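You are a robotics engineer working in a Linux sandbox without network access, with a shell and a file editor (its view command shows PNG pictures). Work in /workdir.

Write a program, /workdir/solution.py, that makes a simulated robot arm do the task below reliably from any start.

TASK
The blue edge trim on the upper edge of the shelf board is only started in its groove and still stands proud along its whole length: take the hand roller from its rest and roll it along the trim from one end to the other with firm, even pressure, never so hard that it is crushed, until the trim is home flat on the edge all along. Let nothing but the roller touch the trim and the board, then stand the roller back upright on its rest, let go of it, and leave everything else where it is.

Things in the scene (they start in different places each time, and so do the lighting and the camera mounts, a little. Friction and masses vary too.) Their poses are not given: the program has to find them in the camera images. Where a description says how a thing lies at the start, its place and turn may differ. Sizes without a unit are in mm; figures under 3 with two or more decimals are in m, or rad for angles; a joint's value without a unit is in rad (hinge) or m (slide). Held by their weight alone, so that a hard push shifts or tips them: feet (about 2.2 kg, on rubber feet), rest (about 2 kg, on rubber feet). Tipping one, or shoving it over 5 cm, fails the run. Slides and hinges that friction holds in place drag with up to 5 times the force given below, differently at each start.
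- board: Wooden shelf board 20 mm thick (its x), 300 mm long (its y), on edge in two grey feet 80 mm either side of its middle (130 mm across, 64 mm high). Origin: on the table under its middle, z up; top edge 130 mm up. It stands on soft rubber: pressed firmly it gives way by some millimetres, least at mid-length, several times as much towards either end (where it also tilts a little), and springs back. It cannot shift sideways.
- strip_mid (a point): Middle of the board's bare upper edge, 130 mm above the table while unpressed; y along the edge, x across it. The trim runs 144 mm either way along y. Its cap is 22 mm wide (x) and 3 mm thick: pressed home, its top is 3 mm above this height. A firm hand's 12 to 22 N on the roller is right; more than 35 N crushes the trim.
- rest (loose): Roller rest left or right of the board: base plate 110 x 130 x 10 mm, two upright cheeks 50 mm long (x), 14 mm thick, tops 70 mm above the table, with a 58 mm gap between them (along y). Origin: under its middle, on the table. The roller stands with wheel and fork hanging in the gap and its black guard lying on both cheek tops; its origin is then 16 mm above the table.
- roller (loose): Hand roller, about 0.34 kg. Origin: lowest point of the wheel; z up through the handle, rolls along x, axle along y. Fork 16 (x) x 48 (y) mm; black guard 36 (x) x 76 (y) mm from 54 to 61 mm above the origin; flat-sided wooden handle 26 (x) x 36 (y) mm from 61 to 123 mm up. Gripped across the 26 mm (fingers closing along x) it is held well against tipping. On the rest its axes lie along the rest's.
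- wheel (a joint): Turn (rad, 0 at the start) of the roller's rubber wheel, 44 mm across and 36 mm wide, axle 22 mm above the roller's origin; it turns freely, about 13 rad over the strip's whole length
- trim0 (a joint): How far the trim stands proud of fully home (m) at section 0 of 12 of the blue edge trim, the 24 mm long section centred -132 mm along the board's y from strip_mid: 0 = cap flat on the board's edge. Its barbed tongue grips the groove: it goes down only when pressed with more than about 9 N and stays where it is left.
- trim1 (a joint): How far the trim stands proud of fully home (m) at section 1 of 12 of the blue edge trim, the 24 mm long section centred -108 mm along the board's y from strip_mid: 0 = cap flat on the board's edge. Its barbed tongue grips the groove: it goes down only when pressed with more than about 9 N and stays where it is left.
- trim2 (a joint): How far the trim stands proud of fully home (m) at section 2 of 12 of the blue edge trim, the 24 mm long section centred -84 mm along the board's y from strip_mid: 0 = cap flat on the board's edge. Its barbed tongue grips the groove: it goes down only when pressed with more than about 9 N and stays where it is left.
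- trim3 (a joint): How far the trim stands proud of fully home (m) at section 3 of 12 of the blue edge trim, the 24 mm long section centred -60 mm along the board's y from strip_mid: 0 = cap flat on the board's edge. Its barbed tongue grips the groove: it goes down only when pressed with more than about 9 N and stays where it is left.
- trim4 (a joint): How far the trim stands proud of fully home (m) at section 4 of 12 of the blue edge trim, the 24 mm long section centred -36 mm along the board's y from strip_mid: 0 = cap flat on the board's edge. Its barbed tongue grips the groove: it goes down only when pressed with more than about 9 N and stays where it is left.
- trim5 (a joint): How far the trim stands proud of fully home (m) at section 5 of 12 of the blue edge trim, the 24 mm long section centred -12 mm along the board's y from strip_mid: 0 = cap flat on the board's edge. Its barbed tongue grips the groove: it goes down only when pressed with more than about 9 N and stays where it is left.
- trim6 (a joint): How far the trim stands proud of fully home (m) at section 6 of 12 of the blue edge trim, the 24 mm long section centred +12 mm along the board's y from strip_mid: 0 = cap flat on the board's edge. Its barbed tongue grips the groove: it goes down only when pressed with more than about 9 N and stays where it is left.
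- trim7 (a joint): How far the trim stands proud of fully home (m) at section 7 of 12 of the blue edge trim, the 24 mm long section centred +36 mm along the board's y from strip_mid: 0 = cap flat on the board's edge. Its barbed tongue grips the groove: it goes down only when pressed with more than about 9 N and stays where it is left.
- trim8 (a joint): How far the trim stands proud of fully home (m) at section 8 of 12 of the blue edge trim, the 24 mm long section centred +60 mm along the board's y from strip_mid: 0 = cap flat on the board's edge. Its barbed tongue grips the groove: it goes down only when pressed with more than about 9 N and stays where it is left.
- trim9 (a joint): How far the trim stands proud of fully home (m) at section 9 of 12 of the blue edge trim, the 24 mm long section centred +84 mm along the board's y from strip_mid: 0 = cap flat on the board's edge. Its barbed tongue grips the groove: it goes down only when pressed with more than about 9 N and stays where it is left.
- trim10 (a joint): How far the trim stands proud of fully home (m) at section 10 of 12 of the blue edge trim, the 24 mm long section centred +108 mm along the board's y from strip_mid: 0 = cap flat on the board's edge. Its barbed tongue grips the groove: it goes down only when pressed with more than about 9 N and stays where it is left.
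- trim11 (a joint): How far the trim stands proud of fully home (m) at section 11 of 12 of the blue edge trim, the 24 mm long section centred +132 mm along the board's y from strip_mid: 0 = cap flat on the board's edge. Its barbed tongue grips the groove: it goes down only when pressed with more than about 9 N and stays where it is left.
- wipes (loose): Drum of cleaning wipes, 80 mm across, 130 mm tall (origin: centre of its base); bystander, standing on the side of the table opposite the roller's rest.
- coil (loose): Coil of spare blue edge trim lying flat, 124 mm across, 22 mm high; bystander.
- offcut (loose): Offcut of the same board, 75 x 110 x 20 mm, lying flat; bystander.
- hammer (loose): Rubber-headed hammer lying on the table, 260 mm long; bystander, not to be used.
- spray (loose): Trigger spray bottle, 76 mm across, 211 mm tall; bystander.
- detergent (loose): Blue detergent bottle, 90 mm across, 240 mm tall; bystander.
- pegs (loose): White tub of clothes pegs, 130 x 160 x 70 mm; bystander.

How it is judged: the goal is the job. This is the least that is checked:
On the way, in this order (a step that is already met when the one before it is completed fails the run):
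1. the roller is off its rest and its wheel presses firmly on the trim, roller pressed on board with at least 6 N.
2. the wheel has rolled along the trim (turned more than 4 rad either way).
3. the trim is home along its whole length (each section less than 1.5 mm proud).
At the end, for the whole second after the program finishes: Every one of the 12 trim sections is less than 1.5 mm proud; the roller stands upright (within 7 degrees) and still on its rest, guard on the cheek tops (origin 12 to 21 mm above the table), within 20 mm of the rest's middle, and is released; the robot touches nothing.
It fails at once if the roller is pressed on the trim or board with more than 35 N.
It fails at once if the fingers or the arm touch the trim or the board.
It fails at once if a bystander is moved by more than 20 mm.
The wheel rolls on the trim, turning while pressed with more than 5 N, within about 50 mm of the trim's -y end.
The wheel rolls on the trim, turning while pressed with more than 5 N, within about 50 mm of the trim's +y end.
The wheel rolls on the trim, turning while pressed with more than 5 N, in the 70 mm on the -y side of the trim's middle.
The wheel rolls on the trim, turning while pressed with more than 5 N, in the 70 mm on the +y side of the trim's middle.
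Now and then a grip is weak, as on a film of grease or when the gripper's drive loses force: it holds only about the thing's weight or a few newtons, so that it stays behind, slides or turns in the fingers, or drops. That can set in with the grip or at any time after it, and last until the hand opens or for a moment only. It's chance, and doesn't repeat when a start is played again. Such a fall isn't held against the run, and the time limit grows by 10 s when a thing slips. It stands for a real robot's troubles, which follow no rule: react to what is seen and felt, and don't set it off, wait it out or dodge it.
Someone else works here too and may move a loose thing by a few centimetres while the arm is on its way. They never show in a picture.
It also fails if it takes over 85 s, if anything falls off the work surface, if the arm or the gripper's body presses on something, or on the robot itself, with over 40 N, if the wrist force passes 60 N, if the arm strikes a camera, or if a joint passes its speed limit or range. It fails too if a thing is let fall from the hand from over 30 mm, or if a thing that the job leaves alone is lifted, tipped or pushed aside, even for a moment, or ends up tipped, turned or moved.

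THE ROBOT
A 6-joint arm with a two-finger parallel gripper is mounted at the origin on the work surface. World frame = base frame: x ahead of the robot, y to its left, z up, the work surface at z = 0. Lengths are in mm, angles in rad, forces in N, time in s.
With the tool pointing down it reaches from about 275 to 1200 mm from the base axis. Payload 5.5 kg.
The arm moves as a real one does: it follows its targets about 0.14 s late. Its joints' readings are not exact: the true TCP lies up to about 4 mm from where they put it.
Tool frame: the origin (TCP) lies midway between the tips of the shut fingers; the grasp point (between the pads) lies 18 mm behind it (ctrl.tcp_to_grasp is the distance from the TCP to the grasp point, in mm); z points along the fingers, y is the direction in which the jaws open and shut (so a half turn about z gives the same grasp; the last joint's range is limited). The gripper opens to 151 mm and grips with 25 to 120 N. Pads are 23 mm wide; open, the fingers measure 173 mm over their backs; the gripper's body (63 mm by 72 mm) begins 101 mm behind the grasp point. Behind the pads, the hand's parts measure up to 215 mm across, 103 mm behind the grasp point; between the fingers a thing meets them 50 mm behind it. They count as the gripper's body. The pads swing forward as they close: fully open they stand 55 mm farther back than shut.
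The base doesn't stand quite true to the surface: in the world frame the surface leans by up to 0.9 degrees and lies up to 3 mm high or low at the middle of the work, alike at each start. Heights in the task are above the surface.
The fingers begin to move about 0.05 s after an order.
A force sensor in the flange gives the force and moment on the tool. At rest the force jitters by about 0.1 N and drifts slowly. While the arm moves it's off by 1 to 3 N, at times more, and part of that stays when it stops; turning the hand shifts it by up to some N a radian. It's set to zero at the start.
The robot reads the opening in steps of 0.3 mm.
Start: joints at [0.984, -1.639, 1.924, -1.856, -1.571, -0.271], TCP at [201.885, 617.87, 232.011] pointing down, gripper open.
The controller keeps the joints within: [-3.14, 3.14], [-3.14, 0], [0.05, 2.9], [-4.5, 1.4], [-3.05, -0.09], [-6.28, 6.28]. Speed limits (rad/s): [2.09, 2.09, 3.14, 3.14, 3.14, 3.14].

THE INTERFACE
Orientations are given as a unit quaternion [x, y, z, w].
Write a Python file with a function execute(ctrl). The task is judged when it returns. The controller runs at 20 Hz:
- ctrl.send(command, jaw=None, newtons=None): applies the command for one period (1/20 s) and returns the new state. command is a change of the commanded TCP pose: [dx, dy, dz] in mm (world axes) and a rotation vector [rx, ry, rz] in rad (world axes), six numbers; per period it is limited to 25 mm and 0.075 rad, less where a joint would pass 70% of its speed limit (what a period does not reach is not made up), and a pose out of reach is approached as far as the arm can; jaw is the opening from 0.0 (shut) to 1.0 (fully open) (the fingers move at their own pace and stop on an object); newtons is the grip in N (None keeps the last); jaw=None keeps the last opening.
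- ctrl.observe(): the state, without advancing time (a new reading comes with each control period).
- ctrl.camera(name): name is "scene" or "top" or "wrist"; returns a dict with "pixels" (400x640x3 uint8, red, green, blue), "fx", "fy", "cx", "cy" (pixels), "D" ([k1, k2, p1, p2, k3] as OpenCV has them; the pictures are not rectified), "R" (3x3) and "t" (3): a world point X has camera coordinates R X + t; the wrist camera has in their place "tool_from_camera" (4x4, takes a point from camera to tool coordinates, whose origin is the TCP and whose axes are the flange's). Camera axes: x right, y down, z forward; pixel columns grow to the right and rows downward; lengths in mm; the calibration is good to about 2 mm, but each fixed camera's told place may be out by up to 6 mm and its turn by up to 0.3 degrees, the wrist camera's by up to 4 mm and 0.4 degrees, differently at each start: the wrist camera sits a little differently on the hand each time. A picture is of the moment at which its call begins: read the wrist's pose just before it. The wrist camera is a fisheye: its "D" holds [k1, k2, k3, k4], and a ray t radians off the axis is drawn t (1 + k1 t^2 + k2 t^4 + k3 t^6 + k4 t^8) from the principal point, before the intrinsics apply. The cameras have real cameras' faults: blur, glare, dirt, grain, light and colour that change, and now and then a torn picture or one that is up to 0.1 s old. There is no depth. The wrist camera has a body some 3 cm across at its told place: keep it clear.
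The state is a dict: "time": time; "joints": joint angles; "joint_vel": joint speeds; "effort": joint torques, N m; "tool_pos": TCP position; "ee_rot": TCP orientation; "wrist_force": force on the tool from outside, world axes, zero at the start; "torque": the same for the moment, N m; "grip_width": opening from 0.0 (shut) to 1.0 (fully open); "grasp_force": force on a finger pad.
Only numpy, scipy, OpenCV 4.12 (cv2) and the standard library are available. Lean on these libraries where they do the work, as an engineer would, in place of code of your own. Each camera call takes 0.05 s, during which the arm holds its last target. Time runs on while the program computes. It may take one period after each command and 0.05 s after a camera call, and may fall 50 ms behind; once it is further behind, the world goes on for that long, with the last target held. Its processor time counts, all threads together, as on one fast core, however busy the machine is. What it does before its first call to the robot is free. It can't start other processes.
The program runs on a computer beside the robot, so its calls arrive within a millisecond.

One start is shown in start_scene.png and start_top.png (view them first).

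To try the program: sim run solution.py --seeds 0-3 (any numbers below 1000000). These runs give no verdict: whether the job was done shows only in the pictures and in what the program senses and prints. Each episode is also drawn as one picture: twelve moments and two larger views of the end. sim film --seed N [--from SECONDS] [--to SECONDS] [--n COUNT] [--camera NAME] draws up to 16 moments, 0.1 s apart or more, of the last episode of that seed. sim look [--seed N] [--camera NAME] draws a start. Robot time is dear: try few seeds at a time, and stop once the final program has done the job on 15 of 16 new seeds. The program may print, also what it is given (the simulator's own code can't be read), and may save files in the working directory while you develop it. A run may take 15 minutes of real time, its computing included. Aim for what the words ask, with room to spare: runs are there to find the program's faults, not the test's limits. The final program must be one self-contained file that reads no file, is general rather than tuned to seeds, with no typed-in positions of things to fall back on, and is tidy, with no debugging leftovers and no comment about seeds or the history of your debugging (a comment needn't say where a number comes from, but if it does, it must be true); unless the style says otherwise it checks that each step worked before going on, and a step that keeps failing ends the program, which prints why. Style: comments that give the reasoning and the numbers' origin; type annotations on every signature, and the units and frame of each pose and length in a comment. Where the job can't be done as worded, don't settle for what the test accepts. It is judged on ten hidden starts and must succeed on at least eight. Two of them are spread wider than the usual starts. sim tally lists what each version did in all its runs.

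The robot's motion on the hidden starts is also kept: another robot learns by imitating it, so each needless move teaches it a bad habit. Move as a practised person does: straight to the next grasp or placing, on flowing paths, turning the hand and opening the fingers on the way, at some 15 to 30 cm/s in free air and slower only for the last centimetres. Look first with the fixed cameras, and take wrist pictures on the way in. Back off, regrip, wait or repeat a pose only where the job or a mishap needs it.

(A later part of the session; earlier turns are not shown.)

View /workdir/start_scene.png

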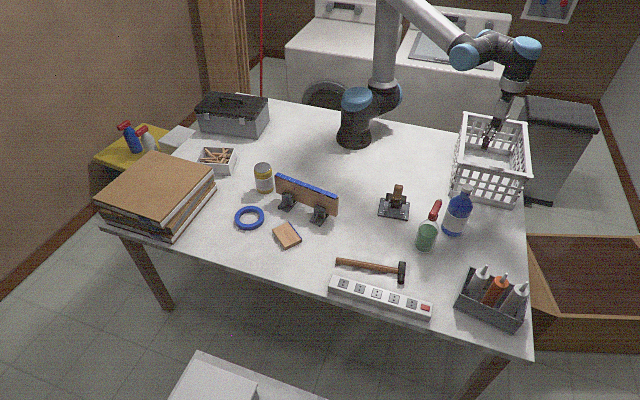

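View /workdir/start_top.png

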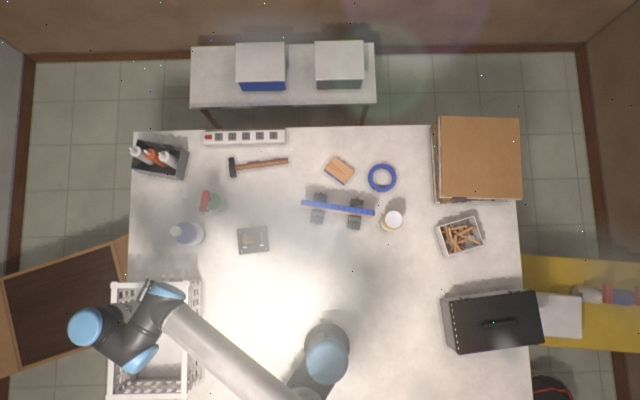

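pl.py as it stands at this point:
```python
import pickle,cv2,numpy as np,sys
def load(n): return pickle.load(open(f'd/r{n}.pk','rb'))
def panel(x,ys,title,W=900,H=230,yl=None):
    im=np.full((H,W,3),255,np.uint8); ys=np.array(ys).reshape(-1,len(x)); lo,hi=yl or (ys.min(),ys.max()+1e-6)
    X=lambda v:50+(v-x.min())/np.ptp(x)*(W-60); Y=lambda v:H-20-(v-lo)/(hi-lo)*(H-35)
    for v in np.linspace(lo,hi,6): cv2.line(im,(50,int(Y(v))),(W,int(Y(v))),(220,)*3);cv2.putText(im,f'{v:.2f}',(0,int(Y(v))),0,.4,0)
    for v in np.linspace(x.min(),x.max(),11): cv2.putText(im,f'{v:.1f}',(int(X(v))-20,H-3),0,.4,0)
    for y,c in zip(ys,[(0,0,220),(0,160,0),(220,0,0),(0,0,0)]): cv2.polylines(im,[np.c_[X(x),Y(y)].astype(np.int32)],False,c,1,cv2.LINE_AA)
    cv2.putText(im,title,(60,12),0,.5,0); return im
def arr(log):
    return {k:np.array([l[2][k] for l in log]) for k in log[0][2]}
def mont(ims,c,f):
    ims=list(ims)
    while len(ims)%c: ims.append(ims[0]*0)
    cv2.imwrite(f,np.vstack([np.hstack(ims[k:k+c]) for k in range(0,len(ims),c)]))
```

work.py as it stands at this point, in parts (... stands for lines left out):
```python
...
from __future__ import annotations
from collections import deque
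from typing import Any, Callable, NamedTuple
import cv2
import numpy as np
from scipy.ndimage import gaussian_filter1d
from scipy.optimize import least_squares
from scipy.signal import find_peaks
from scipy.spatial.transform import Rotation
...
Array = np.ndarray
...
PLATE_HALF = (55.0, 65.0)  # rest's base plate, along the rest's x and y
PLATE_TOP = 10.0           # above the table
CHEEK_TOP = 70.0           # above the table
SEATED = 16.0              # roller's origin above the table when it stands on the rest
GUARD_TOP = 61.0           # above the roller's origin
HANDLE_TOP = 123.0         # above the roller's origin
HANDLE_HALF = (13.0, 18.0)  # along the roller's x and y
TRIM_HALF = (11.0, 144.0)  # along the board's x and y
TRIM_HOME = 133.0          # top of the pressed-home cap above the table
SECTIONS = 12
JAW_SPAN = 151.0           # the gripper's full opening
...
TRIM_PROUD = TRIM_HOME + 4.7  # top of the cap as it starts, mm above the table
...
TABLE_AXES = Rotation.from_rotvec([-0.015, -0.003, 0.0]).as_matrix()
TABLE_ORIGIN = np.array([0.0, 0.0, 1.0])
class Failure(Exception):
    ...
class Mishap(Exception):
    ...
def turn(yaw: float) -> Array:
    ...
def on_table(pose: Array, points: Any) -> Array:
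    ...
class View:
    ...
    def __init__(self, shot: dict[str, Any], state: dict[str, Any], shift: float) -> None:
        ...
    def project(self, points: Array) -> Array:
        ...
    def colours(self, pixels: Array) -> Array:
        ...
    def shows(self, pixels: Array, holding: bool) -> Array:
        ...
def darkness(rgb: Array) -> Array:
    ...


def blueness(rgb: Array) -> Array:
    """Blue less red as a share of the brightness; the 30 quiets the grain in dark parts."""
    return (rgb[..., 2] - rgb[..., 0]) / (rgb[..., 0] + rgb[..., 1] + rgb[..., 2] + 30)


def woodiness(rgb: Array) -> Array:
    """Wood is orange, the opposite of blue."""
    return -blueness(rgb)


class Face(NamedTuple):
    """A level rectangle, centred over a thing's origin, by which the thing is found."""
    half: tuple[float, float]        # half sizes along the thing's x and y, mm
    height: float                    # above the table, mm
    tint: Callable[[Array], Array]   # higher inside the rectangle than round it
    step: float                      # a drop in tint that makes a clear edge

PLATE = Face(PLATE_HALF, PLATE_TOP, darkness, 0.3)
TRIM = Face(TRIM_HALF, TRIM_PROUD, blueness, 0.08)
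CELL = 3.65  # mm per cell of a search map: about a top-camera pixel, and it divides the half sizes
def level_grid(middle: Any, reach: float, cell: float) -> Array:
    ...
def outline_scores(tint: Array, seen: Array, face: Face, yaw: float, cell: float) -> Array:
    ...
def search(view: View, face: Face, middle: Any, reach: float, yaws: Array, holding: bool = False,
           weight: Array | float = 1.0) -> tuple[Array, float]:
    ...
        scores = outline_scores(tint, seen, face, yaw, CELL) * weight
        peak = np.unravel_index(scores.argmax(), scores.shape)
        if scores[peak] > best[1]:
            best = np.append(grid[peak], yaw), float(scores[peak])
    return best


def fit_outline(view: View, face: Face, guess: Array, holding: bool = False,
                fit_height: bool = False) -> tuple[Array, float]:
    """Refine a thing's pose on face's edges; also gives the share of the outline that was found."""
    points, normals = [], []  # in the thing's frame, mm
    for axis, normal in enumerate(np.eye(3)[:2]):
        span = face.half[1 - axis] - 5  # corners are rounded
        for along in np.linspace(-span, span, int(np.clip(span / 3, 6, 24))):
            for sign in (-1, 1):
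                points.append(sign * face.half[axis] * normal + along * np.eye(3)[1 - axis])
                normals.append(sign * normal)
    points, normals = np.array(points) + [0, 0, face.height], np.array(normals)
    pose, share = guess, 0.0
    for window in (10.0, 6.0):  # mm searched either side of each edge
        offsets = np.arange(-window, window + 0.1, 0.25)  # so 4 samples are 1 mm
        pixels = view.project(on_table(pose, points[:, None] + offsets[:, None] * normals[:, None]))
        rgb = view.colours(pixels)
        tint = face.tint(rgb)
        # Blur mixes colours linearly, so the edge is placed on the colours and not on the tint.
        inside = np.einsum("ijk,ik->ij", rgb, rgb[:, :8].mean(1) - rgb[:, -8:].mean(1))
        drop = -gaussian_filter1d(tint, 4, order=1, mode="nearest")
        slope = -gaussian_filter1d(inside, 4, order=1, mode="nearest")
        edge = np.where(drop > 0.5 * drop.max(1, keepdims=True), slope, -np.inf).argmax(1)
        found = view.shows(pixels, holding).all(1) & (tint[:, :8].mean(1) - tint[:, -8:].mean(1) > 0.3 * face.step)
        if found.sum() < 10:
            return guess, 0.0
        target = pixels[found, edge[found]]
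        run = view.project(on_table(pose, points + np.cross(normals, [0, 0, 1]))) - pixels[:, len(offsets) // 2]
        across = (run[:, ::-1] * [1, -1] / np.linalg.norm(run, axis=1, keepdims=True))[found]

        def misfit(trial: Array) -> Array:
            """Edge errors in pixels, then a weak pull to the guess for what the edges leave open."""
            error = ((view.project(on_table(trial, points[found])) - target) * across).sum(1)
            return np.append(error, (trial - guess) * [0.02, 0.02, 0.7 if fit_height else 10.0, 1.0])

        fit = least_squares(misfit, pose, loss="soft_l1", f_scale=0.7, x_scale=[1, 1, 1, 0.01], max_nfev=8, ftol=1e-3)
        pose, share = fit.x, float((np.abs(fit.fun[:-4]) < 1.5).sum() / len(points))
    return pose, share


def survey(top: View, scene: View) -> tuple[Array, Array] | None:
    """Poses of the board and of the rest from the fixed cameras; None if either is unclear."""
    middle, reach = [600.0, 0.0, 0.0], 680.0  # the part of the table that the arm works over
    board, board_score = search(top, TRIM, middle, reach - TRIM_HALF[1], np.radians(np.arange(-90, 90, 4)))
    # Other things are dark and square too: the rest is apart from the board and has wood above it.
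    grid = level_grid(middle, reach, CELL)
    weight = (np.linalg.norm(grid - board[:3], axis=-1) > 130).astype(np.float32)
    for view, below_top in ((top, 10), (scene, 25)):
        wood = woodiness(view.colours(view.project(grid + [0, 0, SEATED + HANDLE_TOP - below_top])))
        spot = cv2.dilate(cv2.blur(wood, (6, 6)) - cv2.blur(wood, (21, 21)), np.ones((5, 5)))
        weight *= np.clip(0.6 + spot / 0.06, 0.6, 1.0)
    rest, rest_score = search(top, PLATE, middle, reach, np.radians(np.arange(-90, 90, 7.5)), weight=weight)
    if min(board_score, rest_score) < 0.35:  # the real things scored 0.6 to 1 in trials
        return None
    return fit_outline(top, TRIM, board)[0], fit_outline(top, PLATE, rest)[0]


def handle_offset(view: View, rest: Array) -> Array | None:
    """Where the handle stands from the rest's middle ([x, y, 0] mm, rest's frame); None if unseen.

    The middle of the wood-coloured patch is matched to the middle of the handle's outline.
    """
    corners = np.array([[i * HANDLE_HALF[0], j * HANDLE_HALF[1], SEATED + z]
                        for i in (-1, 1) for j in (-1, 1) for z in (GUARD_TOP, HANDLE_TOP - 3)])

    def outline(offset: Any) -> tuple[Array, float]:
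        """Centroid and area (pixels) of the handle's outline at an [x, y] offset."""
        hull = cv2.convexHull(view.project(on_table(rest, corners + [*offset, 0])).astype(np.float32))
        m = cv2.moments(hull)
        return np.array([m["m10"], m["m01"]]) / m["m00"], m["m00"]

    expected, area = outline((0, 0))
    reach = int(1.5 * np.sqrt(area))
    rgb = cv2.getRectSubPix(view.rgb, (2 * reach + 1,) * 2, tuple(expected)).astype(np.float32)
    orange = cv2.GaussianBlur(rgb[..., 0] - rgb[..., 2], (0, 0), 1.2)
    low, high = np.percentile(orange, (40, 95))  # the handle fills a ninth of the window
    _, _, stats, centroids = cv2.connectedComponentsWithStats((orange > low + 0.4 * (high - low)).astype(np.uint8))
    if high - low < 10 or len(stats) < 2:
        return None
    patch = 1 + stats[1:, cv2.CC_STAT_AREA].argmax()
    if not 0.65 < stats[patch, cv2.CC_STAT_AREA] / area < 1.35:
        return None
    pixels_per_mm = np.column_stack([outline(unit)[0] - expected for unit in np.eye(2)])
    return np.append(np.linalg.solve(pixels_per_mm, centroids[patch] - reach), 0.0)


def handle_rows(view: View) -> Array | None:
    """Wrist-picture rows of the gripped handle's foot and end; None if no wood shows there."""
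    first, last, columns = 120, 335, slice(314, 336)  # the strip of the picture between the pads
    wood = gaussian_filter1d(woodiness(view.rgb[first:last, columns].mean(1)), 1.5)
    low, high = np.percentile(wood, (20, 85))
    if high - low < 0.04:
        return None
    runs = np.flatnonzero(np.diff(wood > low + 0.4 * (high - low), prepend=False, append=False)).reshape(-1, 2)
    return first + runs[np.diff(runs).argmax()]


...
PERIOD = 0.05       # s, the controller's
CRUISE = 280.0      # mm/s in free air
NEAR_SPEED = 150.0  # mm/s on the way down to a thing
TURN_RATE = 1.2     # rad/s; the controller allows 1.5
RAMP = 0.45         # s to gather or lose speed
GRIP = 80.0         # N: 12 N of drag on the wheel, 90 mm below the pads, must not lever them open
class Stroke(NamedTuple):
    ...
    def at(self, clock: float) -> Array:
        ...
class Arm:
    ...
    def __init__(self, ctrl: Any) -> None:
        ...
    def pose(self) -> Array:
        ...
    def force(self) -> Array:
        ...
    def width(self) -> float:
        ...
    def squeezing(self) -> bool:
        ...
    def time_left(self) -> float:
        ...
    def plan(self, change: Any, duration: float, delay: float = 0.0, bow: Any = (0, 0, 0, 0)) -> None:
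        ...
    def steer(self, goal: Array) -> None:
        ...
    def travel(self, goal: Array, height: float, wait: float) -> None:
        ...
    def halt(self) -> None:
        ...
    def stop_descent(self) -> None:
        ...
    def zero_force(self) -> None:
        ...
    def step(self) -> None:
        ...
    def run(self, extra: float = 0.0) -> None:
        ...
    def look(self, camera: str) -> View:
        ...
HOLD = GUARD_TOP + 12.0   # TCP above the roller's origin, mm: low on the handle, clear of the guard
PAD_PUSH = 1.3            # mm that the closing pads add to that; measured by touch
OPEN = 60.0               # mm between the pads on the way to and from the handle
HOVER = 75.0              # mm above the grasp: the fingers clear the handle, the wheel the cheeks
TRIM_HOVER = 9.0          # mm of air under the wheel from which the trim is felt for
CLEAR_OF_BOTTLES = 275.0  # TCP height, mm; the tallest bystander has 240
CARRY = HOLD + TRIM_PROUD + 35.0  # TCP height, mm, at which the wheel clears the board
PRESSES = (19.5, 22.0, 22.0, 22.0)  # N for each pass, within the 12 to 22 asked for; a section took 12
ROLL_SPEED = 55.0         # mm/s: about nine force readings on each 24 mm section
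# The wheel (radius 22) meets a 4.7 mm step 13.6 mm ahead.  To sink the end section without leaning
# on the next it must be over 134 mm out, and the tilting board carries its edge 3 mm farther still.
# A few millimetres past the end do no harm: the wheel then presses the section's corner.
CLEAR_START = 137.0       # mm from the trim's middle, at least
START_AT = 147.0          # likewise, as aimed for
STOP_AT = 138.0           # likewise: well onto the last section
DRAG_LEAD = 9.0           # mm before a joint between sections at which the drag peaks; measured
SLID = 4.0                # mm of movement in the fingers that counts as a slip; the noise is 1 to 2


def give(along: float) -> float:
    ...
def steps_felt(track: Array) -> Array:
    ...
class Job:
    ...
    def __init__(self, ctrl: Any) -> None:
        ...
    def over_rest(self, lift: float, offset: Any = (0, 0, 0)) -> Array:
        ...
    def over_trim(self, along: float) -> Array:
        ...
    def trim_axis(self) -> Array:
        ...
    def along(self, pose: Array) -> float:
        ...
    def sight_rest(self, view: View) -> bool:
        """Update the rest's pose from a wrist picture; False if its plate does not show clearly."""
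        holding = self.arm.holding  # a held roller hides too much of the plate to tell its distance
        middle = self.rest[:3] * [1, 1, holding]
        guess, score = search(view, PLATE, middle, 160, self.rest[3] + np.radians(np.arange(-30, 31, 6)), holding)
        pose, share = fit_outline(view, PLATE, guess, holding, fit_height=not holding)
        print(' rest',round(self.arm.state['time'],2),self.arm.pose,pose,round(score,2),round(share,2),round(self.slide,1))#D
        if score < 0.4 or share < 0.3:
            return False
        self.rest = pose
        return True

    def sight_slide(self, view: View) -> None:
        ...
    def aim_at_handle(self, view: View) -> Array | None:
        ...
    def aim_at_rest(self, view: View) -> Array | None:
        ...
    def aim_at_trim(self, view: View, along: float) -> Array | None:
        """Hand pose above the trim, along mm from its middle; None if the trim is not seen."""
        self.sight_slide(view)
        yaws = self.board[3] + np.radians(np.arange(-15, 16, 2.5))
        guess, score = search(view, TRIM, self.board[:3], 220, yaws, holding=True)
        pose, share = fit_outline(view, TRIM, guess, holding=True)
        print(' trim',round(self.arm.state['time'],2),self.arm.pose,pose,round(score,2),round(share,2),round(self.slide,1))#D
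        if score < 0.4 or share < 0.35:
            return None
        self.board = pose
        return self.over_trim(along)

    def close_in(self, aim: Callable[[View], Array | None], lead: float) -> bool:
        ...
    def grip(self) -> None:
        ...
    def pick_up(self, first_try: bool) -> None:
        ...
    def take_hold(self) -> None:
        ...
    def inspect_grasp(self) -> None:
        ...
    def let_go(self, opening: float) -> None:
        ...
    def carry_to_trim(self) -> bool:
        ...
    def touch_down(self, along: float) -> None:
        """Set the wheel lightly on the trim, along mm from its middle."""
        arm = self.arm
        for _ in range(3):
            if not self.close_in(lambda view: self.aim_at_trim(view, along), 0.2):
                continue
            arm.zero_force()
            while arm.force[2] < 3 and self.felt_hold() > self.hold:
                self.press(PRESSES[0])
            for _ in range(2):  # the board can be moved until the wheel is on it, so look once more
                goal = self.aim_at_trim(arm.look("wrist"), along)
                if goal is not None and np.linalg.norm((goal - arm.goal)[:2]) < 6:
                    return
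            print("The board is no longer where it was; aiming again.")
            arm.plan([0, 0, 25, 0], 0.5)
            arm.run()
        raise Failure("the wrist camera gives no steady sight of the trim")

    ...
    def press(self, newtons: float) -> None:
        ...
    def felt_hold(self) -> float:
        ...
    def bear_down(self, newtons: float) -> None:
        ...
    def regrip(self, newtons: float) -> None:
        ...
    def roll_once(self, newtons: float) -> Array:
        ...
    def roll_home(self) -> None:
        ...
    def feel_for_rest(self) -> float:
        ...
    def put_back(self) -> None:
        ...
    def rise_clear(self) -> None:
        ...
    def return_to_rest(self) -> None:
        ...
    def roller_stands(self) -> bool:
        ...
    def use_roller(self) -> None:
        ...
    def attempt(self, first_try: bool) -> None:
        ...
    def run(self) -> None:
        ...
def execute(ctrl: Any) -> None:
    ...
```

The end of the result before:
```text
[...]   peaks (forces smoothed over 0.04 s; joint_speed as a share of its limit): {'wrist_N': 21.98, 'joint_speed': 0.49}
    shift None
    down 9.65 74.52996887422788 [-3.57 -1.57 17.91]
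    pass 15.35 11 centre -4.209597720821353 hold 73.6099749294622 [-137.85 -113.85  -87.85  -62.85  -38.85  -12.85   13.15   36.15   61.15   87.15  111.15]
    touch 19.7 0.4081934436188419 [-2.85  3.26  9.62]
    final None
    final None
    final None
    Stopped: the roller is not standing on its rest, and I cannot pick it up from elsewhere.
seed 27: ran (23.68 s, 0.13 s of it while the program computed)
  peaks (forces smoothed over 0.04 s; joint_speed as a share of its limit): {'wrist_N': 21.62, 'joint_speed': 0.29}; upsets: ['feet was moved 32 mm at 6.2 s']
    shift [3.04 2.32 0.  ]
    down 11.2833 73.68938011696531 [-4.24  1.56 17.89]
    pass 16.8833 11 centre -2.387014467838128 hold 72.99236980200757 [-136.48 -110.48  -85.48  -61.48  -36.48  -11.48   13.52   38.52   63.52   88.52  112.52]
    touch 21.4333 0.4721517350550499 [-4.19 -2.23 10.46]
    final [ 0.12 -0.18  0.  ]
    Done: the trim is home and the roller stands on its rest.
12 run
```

```bash
cd /workdir; awk '/^seed (18|26|27):/{p=1} /^seed (19):/{p=0} p' out.txt | grep -e '  rest' -e handle -e '  trim' -e ^seed| cut -c1-120 | head -150 | awk 'NR<14||NR>68'; python3 - <<'E'
from pl import *
I=[]
for n,ts in ((18,(5,8.4,99)),(25,(2.6,4.1,99)),(26,(3.5,5.2,99)),(23,(2.6,4,99))):
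    log,shots=load(n)
    for t in ts:
        s=min(shots,key=lambda s:abs(s[1]['time']-t));I.append(s[2]['pixels'][...,::-1])
mont(I,3,'pics/b.png')
E
```

View /workdir/pics/b.png

```text
seed 18: ran (28.63 s, 0.13 s of it while the program computed)
     rest 4.08 [ 523.79 -276.83  273.44    1.61] [ 533.47 -319.38   -1.11    0.06] 0.97 0.76 0.0
        handle None
     rest 4.28 [ 533.06 -302.75  259.81    1.62] [ 533.31 -318.4     0.69    0.06] 0.99 0.93 0.0
        handle None
     rest 4.48 [ 534.75 -307.58  232.53    1.62] [ 533.2  -317.98    1.63    0.06] 0.99 0.93 0.0
        handle None
     rest 4.68 [ 534.82 -307.74  202.66    1.62] [ 533.43 -317.74    3.76    0.06] 0.95 0.78 0.0
        handle None
     rest 4.88 [ 534.62 -307.52  176.44    1.62] [ 533.57 -317.7     4.5     0.06] 0.85 0.68 0.0
        handle None
     rest 5.08 [ 534.43 -307.33  165.1     1.62] [ 533.93 -317.53    6.01    0.06] 0.83 0.6 0.0
        handle None
     rest 27.13 [ 533.55 -318.11  163.99    1.63] [ 533.8  -317.69    5.33    0.06] 0.87 0.65 0.0
        handle None
seed 26: ran (24.85 s, 0.15 s of it while the program computed)
     rest 3.85 [ 470.71 -220.06  272.96    1.3 ] [ 484.49 -256.68   -0.5    -0.27] 0.87 0.82 0.0
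        handle [-0.73 -5.46  0.  ]
     rest 4.05 [ 478.49 -244.62  258.17    1.3 ] [ 483.96 -257.29   -0.07   -0.26] 1.0 0.96 0.0
        handle [-0.58 -2.24  0.  ]
     rest 4.25 [ 481.36 -255.8   230.49    1.3 ] [ 484.07 -257.21   -0.24   -0.26] 0.99 0.99 0.0
        handle [-0.28 -2.05  0.  ]
     rest 5.65 [ 483.46 -259.77   89.83    1.31] [ 485.19 -256.35   -0.23   -0.26] 0.62 0.64 0.0
     trim 7.25 [ 532.37 -143.28  245.29    0.47] [540.61  44.58  -0.09   0.11] 0.97 0.25 0.0
     trim 7.45 [ 544.22 -115.67  244.79    0.28] [547.78  54.72  -0.11   0.08] 0.88 0.42 0.0
     trim 7.65 [552.2  -97.3  240.34   0.14] [537.96  50.33  -0.11   0.13] 0.81 0.72 0.0
     trim 7.85 [557.03 -92.93 232.08   0.1 ] [537.91  50.56  -0.1    0.13] 0.81 0.73 0.0
     trim 8.7 [556.23 -95.49 209.39   0.13] [538.09  50.51  -0.09   0.13] 0.81 0.53 0.0
     rest 17.3 [ 491.82 -173.92  245.35    1.09] [ 598.34 -168.75   -0.23   -0.05] 0.37 0.0 0.0
     rest 17.5 [ 488.08 -222.1   243.62    1.22] [ 484.75 -256.79   -0.23   -0.25] 0.56 0.43 0.0
     rest 17.7 [ 485.74 -251.63  229.26    1.29] [ 484.03 -259.88   -0.23   -0.25] 0.76 0.56 0.0
     rest 17.9 [ 485.23 -256.43  202.18    1.31] [ 484.21 -256.91   -0.23   -0.26] 0.78 0.6 0.0
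     rest 20.6 [ 484.51 -257.23  161.46    1.31] [ 484.51 -256.68    1.79   -0.27] 0.87 0.74 0.0
     rest 20.6 [ 484.51 -257.23  161.46    1.31] [ 484.53 -256.78    1.65   -0.26] 0.88 0.74 0.0
     rest 20.6 [ 484.51 -257.23  161.46    1.31] [ 484.54 -256.79    1.74   -0.26] 0.88 0.74 0.0
     rest 20.6 [ 484.51 -257.23  161.46    1.31] [ 484.51 -256.82    1.67   -0.26] 0.88 0.74 0.0
        handle None
     rest 20.95 [ 484.2  -256.92  163.95    1.31] [ 484.57 -256.85    1.73   -0.26] 0.88 0.74 0.0
        handle None
     rest 21.15 [ 484.2  -256.93  163.98    1.31] [ 484.59 -256.87    1.7    -0.26] 0.88 0.74 0.0
        handle None
     rest 21.35 [ 484.2  -256.93  163.99    1.31] [ 484.58 -256.86    1.68   -0.26] 0.88 0.74 0.0
        handle None
     rest 21.55 [ 484.2  -256.91  163.96    1.31] [ 484.59 -256.82    1.68   -0.26] 0.88 0.74 0.0
        handle None
     rest 21.75 [ 484.2  -256.92  163.98    1.31] [ 484.58 -256.87    1.63   -0.26] 0.88 0.74 0.0
        handle None
     rest 21.95 [ 484.22 -256.94  164.      1.31] [ 484.6  -256.86    1.83   -0.27] 0.88 0.74 0.0
        handle None
     rest 22.15 [ 484.21 -256.92  163.98    1.31] [ 484.6  -256.83    1.7    -0.26] 0.88 0.74 0.0
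        handle None
     rest 22.35 [ 484.2  -256.92  163.97    1.31] [ 484.58 -256.81    1.69   -0.26] 0.88 0.74 0.0
        handle None
     rest 22.55 [ 484.2  -256.92  163.98    1.31] [ 484.57 -256.86    1.68   -0.26] 0.88 0.74 0.0
        handle None
     rest 22.75 [ 484.21 -256.93  163.97    1.31] [ 484.58 -256.88    1.62   -0.26] 0.88 0.74 0.0
        handle None
     rest 22.95 [ 484.2  -256.92  163.97    1.31] [ 484.57 -256.83    1.67   -0.26] 0.88 0.74 0.0
        handle None
     rest 23.15 [ 484.21 -256.91  163.98    1.31] [ 484.61 -256.81    1.82   -0.26] 0.88 0.74 0.0
        handle None
     rest 23.35 [ 484.2  -256.93  163.96    1.31] [ 484.59 -256.83    1.77   -0.26] 0.88 0.74 0.0
        handle None
seed 27: ran (23.68 s, 0.13 s of it while the program computed)
     rest 2.23 [538.4  346.32 273.57   1.32] [565.71 329.55  -2.61  -0.24] 0.94 0.88 0.0
        handle [ 6.85 -2.34  0.  ]
     rest 2.43 [560.93 328.59 260.68   1.33] [566.21 328.77  -4.68  -0.23] 1.0 0.83 0.0
        handle [ 5.13 -1.92  0.  ]
     rest 2.63 [569.52 325.57 233.61   1.33] [566.15 328.83  -5.31  -0.23] 0.99 0.88 0.0
        handle [ 4.85 -1.91  0.  ]
     rest 4.03 [570.86 325.86  89.38   1.34] [566.1  330.12  -5.29  -0.23] 0.64 0.53 0.0
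     trim 5.83 [661.09 153.24 245.3    0.27] [674.93 -50.1   -2.63  -0.11] 0.86 0.75 0.0
     trim 6.03 [677.76 121.27 244.97   0.07] [674.2  -58.21  -2.63  -0.11] 0.89 0.72 0.0
     trim 6.23 [688.09  99.22 240.91  -0.08] [633.64 -32.94  -2.63  -0.11] 0.43 0.28 0.0
     trim 6.43 [688.41  91.24 232.84  -0.11] [648.52 -39.4   -2.63  -0.11] 0.68 0.55 0.0
     trim 6.63 [687.56  88.54 224.79  -0.11] [648.69 -39.35  -2.62  -0.11] 0.62 0.52 0.0
     trim 6.83 [678.75  94.93 220.93  -0.11] [647.84 -39.34  -2.62  -0.11] 0.78 0.58 0.0
     trim 7.03 [665.38 105.01 220.62  -0.11] [647.4  -43.7   -2.61  -0.1 ] 0.81 0.65 0.0
     trim 7.23 [661.94 106.72 220.59  -0.11] [647.15 -46.93  -2.6   -0.1 ] 0.81 0.7 0.0
     trim 7.43 [660.99 103.95 220.59  -0.1 ] [647.9  -39.99  -2.59  -0.1 ] 0.8 0.65 0.0
     trim 7.63 [660.58 100.77 220.59  -0.1 ] [647.84 -39.86  -2.58  -0.11] 0.8 0.7 0.0
     trim 7.83 [661.04 104.02 220.57  -0.1 ] [647.13 -46.58  -2.57  -0.11] 0.81 0.63 0.0
     trim 8.03 [661.33 106.01 220.58  -0.1 ] [647.24 -45.61  -2.56  -0.1 ] 0.81 0.65 0.0
     trim 8.23 [660.88 102.16 220.57  -0.1 ] [647.95 -39.64  -2.55  -0.1 ] 0.8 0.78 0.0
     trim 8.43 [660.61 100.9  220.59  -0.1 ] [647.86 -39.59  -2.54  -0.1 ] 0.79 0.73 0.0
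     trim 8.63 [660.91 104.75 220.57  -0.1 ] [647.36 -44.13  -2.53  -0.1 ] 0.81 0.65 0.0
     trim 8.83 [661.07 106.47 220.57  -0.1 ] [647.08 -47.5   -2.52  -0.1 ] 0.81 0.67 0.0
     trim 9.03 [660.84 103.58 220.57  -0.1 ] [647.93 -39.82  -2.51  -0.11] 0.8 0.6 0.0
     trim 9.23 [660.61 100.26 220.57  -0.1 ] [647.96 -39.58  -2.5   -0.1 ] 0.79 0.7 0.0
     trim 9.43 [661.19 103.82 220.59  -0.11] [647.99 -39.59  -2.49  -0.11] 0.8 0.62 0.0
     trim 10.23 [661.72 106.57 209.42  -0.11] [648.5  -35.18  -2.38  -0.11] 0.74 0.65 0.0
     rest 19.03 [577.24 242.56 245.32   1.09] [560.31 332.27  -5.28  -0.22] 0.94 0.47 0.0
     rest 19.23 [570.69 291.1  244.02   1.23] [561.48 331.95  -5.27  -0.22] 0.74 0.43 0.0
     rest 19.43 [562.99 324.11 230.93   1.33] [563.26 330.66  -5.27  -0.23] 0.75 0.5 0.0
     rest 19.63 [561.09 330.2  204.1    1.35] [563.59 330.    -5.27  -0.23] 0.78 0.51 0.0
```

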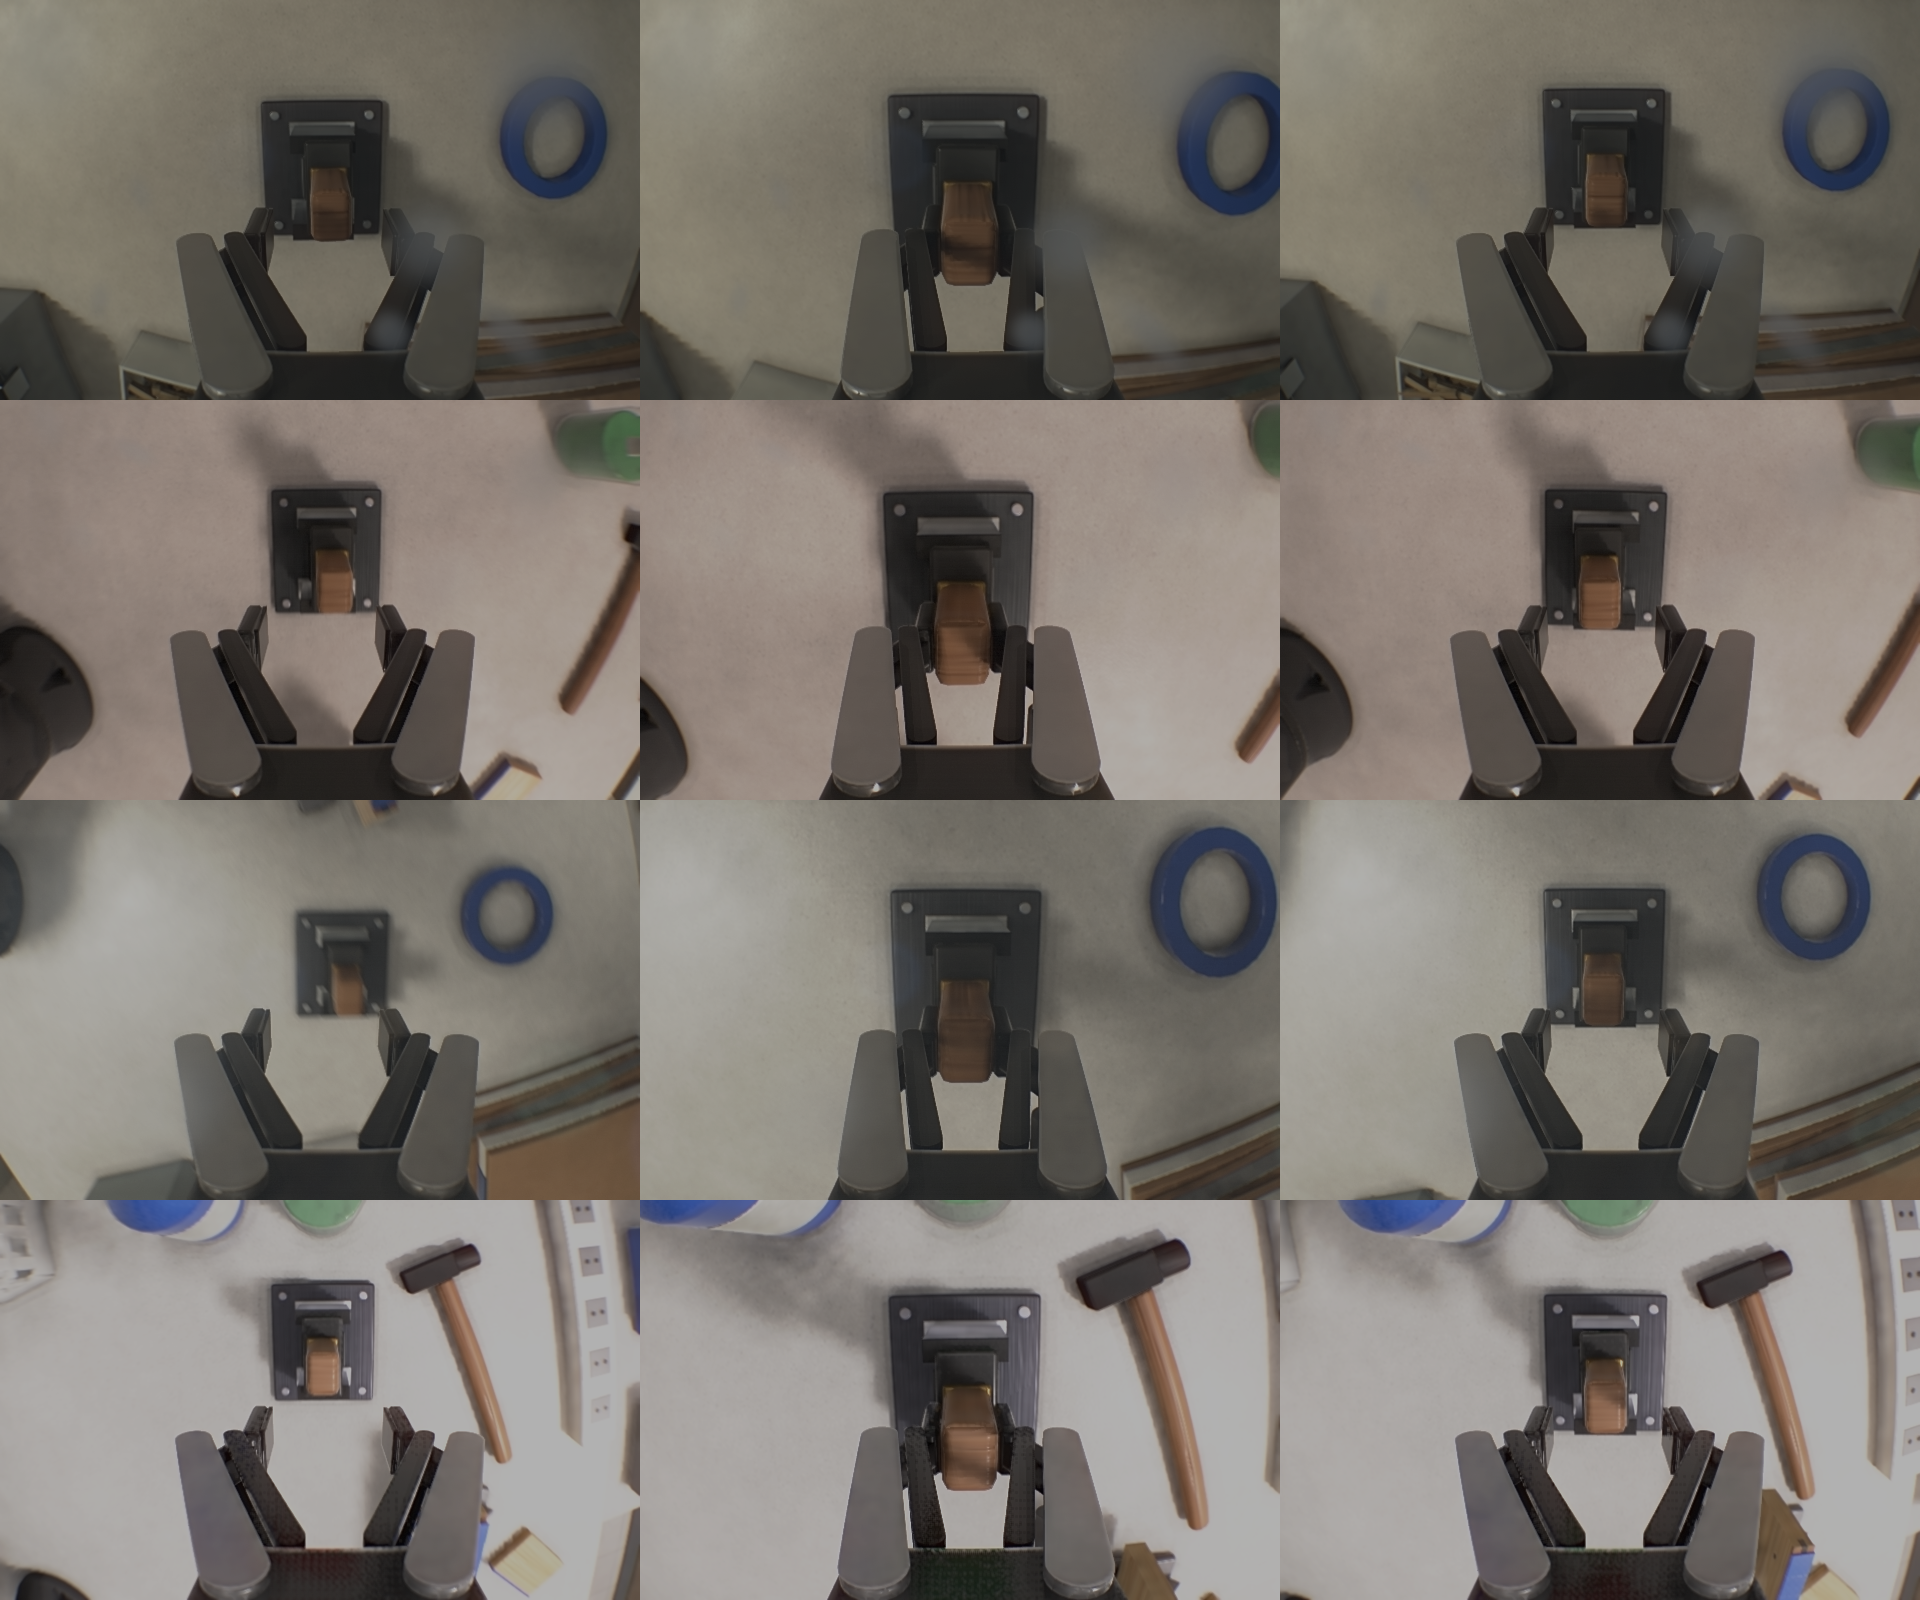

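```bash
cd /workdir; cp work.py old.py; python3 - <<'E'
v=open('work.py').read()
def rep(x,y):
    global v
    assert v.count(x)==1,x
    v=v.replace(x,y)
def span(a,b,y): rep(v[v.index(a):v.index(b,v.index(a))],y)
span("def woodiness","class Face",'''def woodiness(rgb: Array, view: View) -> Array:
    """How much redder colours from a view are than its grey, which takes out the light's colour."""
    sample = view.rgb[::8, ::8].reshape(-1, 3) + 1.0
    rgb = rgb / np.median(sample / sample.mean(1, keepdims=True), axis=0)
    return (2 * rgb[..., 0] - rgb[..., 1] - rgb[..., 2]) / (rgb.sum(-1) + 30)


''')
span("    rgb = cv2.getRectSubPix","    pixels_per_mm",'''    window = cv2.getRectSubPix(view.rgb, (2 * reach + 1,) * 2, tuple(expected))
    wood = cv2.GaussianBlur(woodiness(window, view), (0, 0), 1.2)
    low, high = np.percentile(wood, (40, 94))  # the handle fills a ninth of the window
    mask = (wood > low + 0.4 * (high - low)).astype(np.uint8)
    _, _, stats, centroids = cv2.connectedComponentsWithStats(mask)
    if high - low < 0.05 or len(stats) < 2:
        return None
    patch = 1 + stats[1:, cv2.CC_STAT_AREA].argmax()
    if not 0.6 < stats[patch, cv2.CC_STAT_AREA] / area < 1.4:
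        return None
''')
rep("woodiness(view.rgb[first:last, columns].mean(1))","woodiness(view.rgb[first:last, columns].mean(1), view)")
rep("high - low < 0.04","high - low < 0.05")
rep('''        wood = woodiness(view.colours(view.project(grid + [0, 0, SEATED + HANDLE_TOP - below_top])))
''','''        pixels = view.project(grid + [0, 0, SEATED + HANDLE_TOP - below_top])
        wood = woodiness(view.colours(pixels), view)
''')
rep("spot / 0.06","spot / 0.1")
rep('''def fit_outline''','''class Fit(NamedTuple):
    """What fit_outline() found."""
    pose: Array     # of the thing
    share: float    # of the outline that lies on an edge in the picture
    end_seen: bool  # whether an edge fixes the pose along the thing's y


def fit_outline''')
rep("= False) -> tuple[Array, float]:\n    \"\"\"Refine a thing's pose on face's edges; also gives the share of the outline that was found.","= False) -> Fit:\n    \"\"\"Refine the guessed pose of a thing on face's edges; its z is kept unless fit_height is set.")
rep("    pose, share = guess, 0.0\n","    pose = guess\n")
rep("return guess, 0.0","return Fit(guess, 0.0, False)")
rep('''        found = view.shows(pixels, holding).all(1) & (tint[:, :8].mean(1) - tint[:, -8:].mean(1) > 0.3 * face.step)
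''','''        far_from_edge = np.abs(offsets - offsets[edge, None]) > 3
        found = (view.shows(pixels, holding) | far_from_edge).all(1)
        found &= tint[:, :8].mean(1) - tint[:, -8:].mean(1) > 0.3 * face.step
''')
span("        fit = least_squares(misfit","def survey",'''        fit = least_squares(misfit, pose, loss="soft_l1", f_scale=0.7, x_scale=[1, 1, 1, 0.01],
                            max_nfev=15, ftol=1e-3)
        pose, on_edge = fit.x, np.abs(fit.fun[:-4]) < 1.5
    return Fit(pose, on_edge.sum() / len(points), np.count_nonzero(normals[found][on_edge, 1]) >= 3)


''')
rep("TRIM, board)[0], fit_outline(top, PLATE, rest)[0]","TRIM, board).pose, fit_outline(top, PLATE, rest).pose")
rep("pose, share = fit_outline(view, PLATE","pose, share, end_seen = fit_outline(view, PLATE")
rep("share < 0.3:","share < 0.3 or not end_seen:")
rep("pose, share = fit_outline(view, TRIM","pose, share, end_seen = fit_outline(view, TRIM")
rep('''        self.board = pose
''','''        if not end_seen:
            # The roller hides the near end and the far one is just outside the picture, so keep the
            # place along the trim.  If the board was moved, it was away: follow until the end shows.
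            pose[:3] -= self.along(pose) * self.trim_axis
            if np.linalg.norm((pose - self.board)[:2]) > 12:
                pose[:3] -= 20 * np.sign(along) * self.trim_axis
        self.board = pose
''')
rep('''            for _ in range(2):  # the board can be moved until the wheel is on it, so look once more
                goal = self.aim_at_trim(arm.look("wrist"), along)
                if goal is not None and np''','''            touching = arm.force[2] > 2
            for _ in range(2):  # the board can be moved until the wheel is on it, so look once more
                goal = self.aim_at_trim(arm.look("wrist"), along)
                if touching and goal is not None and np''')
rep("arm.plan([0, 0, 25, 0], 0.5)\n","arm.plan([0, 0, 50, 0], 0.6)  # high enough to see the far end\n")
rep("START_AT = 147.0","START_AT = 146.0")
open('work.py','w').write(v)
E
cat > t2.py <<'E'
from work import *
import old,pickle,time
from pl import load
np.set_printoptions(precision=1,suppress=True,linewidth=220)
def pose(s):
    a=Arm.__new__(Arm);a.state=s;return a.pose
for n in range(0,28):
    log,shots=load(n);V=[View(s[2],s[1],0) for s in shots]
    board,rest=survey(V[0],V[1]);out=[];rows=[];ends=[];first=True;tt=0
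    for v,(nm,s,_) in zip(V[2:],shots[2:]):
        p=pose(s)
        if s['grasp_force']<5 and p[2]>150:
            g,sc=search(v,PLATE,rest[:3]*[1,1,0],160,rest[3]+np.radians(np.arange(-30,31,6)));f=fit_outline(v,PLATE,g,False,True);o=handle_offset(v,f.pose);out.append(None if o is None else o[:2])
        elif s['grasp_force']>5:
            if first: sh=handle_offset(v,p-[0,0,SEATED+74.3,np.pi/2]);first=False
            rows.append(handle_rows(v))
            if abs(p[3]-board[3])<.12 and p[2]>205 and n>8:
                t=time.time();g,sc=search(v,TRIM,board[:3],220,board[3]+np.radians(np.arange(-15,16,2.5)),True);f=fit_outline(v,TRIM,g,True);tt=max(tt,time.time()-t);ends.append(f'{f.pose[1]:.0f}'+('' if f.end_seen else '?'))
    r=np.array([x for x in rows if x is not None])
    print(n,'none',sum(o is None for o in out),*out[1:3],'fin',out[-1],'hand',sh,'rows',len(rows)-len(r),r[0],(r-r[0]).min(0),(r-r[0]).max(0),' '.join(ends),round(tt,3))
E
python3 t2.py
```

```text
0 none 0 [-5.1  1.3] [-5.1  1.9] fin [0.2 4.2] hand [0.7 4.6 0. ] rows 0 [174 279] [-1 -3] [1 0]  0
1 none 0 [ 1.  -3.4] [ 1.9 -4.1] fin [0.3 0. ] hand [-3.3  2.2  0. ] rows 0 [176 280] [-13   0] [4 4]  0
2 none 0 [0.1 2.8] [0.6 0.7] fin [ 0.1 -1.2] hand [0.5 1.1 0. ] rows 0 [180 286] [-10 -23] [5 2]  0
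3 none 0 [2.4 1.8] [1.6 2. ] fin [-0.6  1.6] hand [ 0.4 -0.6  0. ] rows 0 [183 288] [-1  0] [1 1]  0
4 none 0 [2.2 2.8] [2.8 2.5] fin [-0.2  2.9] hand [-0.4  4.2  0. ] rows 0 [176 279] [0 0] [1 1]  0
5 none 0 [5.  5.8] [5.3 2.5] fin [0.8 0.1] hand [ 0.7 -0.8  0. ] rows 0 [184 289] [-3 -4] [0 0]  0
6 none 0 [7.1 1.6] [7.1 4.9] fin [ 0.7 -1.2] hand [ 0.9 -3.9  0. ] rows 0 [198 291] [0 0] [ 7 44]  0
7 none 0 [-1.7 -3.4] [-1.4 -2.6] fin [-3.7 -1. ] hand [-0.3  3.4  0. ] rows 0 [176 279] [ -6 -13] [8 9]  0
8 none 0 [-3.6  1. ] [-3.6  1.8] fin [-0.9  2.7] hand [-1.2 -0.3  0. ] rows 0 [183 288] [-1 -1] [0 1]  0
9 none 0 [4.9 2.7] [4.7 2.1] fin [1.3 1.1] hand [ 1.7 -0.7  0. ] rows 0 [183 289] [ 0 -1] [5 1] -18 -18 0.009
10 none 0 [2.8 1.8] [3.  1.8] fin [-4.1  0.7] hand [-3.4  1.6  0. ] rows 0 [180 284] [-2 -4] [2 2] -48 -47 0.009
11 none 0 [-4. -2.] [-3.7 -0.7] fin [0.1 1.9] hand [0.  1.3 0. ] rows 0 [182 280] [0 0] [7 1] -120 -119 0.008
12 none 0 [-3.1 -0. ] [-3.1 -0.1] fin [-1.1  2.7] hand [-0.3  1.6  0. ] rows 0 [179 286] [ 0 -1] [1 0] 47 47 0.009
13 none 0 [-2.  -0.2] [-1.7  0.1] fin [2.3 1.4] hand [ 1.9 -0.   0. ] rows 0 [182 288] [-1 -1] [0 0] 12 179? -26? -25? -12? -14 -14 0.011
14 none 0 [ 3.5 -0.8] [ 3.3 -0.6] fin [-1.9  0.3] hand [ 0.7 -0.8  0. ] rows 0 [184 288] [-1  0] [0 1] -26 -26 0.009
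15 none 0 [ 2.  -2.8] [ 2.3 -3.3] fin [-5.8  2.3] hand [-4.9  0.2  0. ] rows 0 [181 287] [-32  -1] [ 1 48] -15 -14 0.01
16 none 0 [1.5 2. ] [1.4 2.2] fin [-0.4  1.5] hand [-0.6  1.3  0. ] rows 0 [181 286] [-1 -1] [0 0] -87 -87 -118? -118? -91 -92 -91 -91 -95? 0.01
17 none 0 [5.8 2.1] [6.  1.6] fin [-0.1  2.3] hand [-0.7 -1.3  0. ] rows 0 [183 291] [0 0] [2 1] -159 -159 -158 0.01
18 none 0 [4.1 1.3] [4.2 1.2] fin [-0.4  2.8] hand [0.2 1.2 0. ] rows 0 [181 286] [ 0 -1] [1 0] 45 45 45? 0.01
19 none 0 [ 1.8 -1. ] [ 1.7 -0.1] fin [-0.7  3. ] hand [-2.   1.2  0. ] rows 0 [181 285] [ 0 -1] [0 0] 61 61 61 0.01
20 none 0 [-4.1 -1.4] [-4.3 -1.2] fin [-0.3  1.1] hand [-0.5  0.8  0. ] rows 0 [182 286] [0 0] [0 2] -39 -30 -23 -23 -23 -23 -23 0.01
21 none 0 [-3.5  2.5] [-3.1  2. ] fin [-0.4  1.5] hand [0.6 0.1 0. ] rows 0 [182 287] [-1  0] [0 1] -87 -87 -87 0.009
22 none 0 [-1.5 -0.7] [-1.4 -1. ] fin [-2.1  1.3] hand [0.8 0.6 0. ] rows 0 [182 286] [-1 -1] [0 0] -46 -46 -46 0.009
23 none 0 [-1.6 -0.7] [-1.5 -1.4] fin [-1.9  4.3] hand [ 1.1 -1.7  0. ] rows 0 [184 291] [-1 -1] [0 0] 44 44 45 44 23? 0.009
24 none 2 None [-5.  -3.2] fin [-0.  -1.8] hand [-3.4  2.2  0. ] rows 0 [178 284] [-24  -1] [1 0] -72 -72 -147? -142? -87 -87 -87 -87 -87 -86 0.01
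25 none 0 [ 3.4 -1.3] [ 3.5 -0.8] fin [-4.3  3. ] hand [-2.6  1.7  0. ] rows 0 [180 285] [-1 -1] [0 1] -116 -116 -109? 0.01
26 none 0 [-0.2 -1.5] [ 0.1 -1. ] fin [-2.3  2.6] hand [-1.6  2.4  0. ] rows 0 [180 283] [ 0 -1] [4 0] 50 51 50 0.01
27 none 0 [ 4.4 -1.2] [ 4.4 -1.4] fin [-0.3  0.4] hand [2.9 2.5 0. ] rows 0 [180 282] [-2  0] [0 1] -33 -40 -40 -40 -40 -40 -40 -40 -40 -40 -40 -40 -40 -40 -40 -40 -40 -39? 0.01
```

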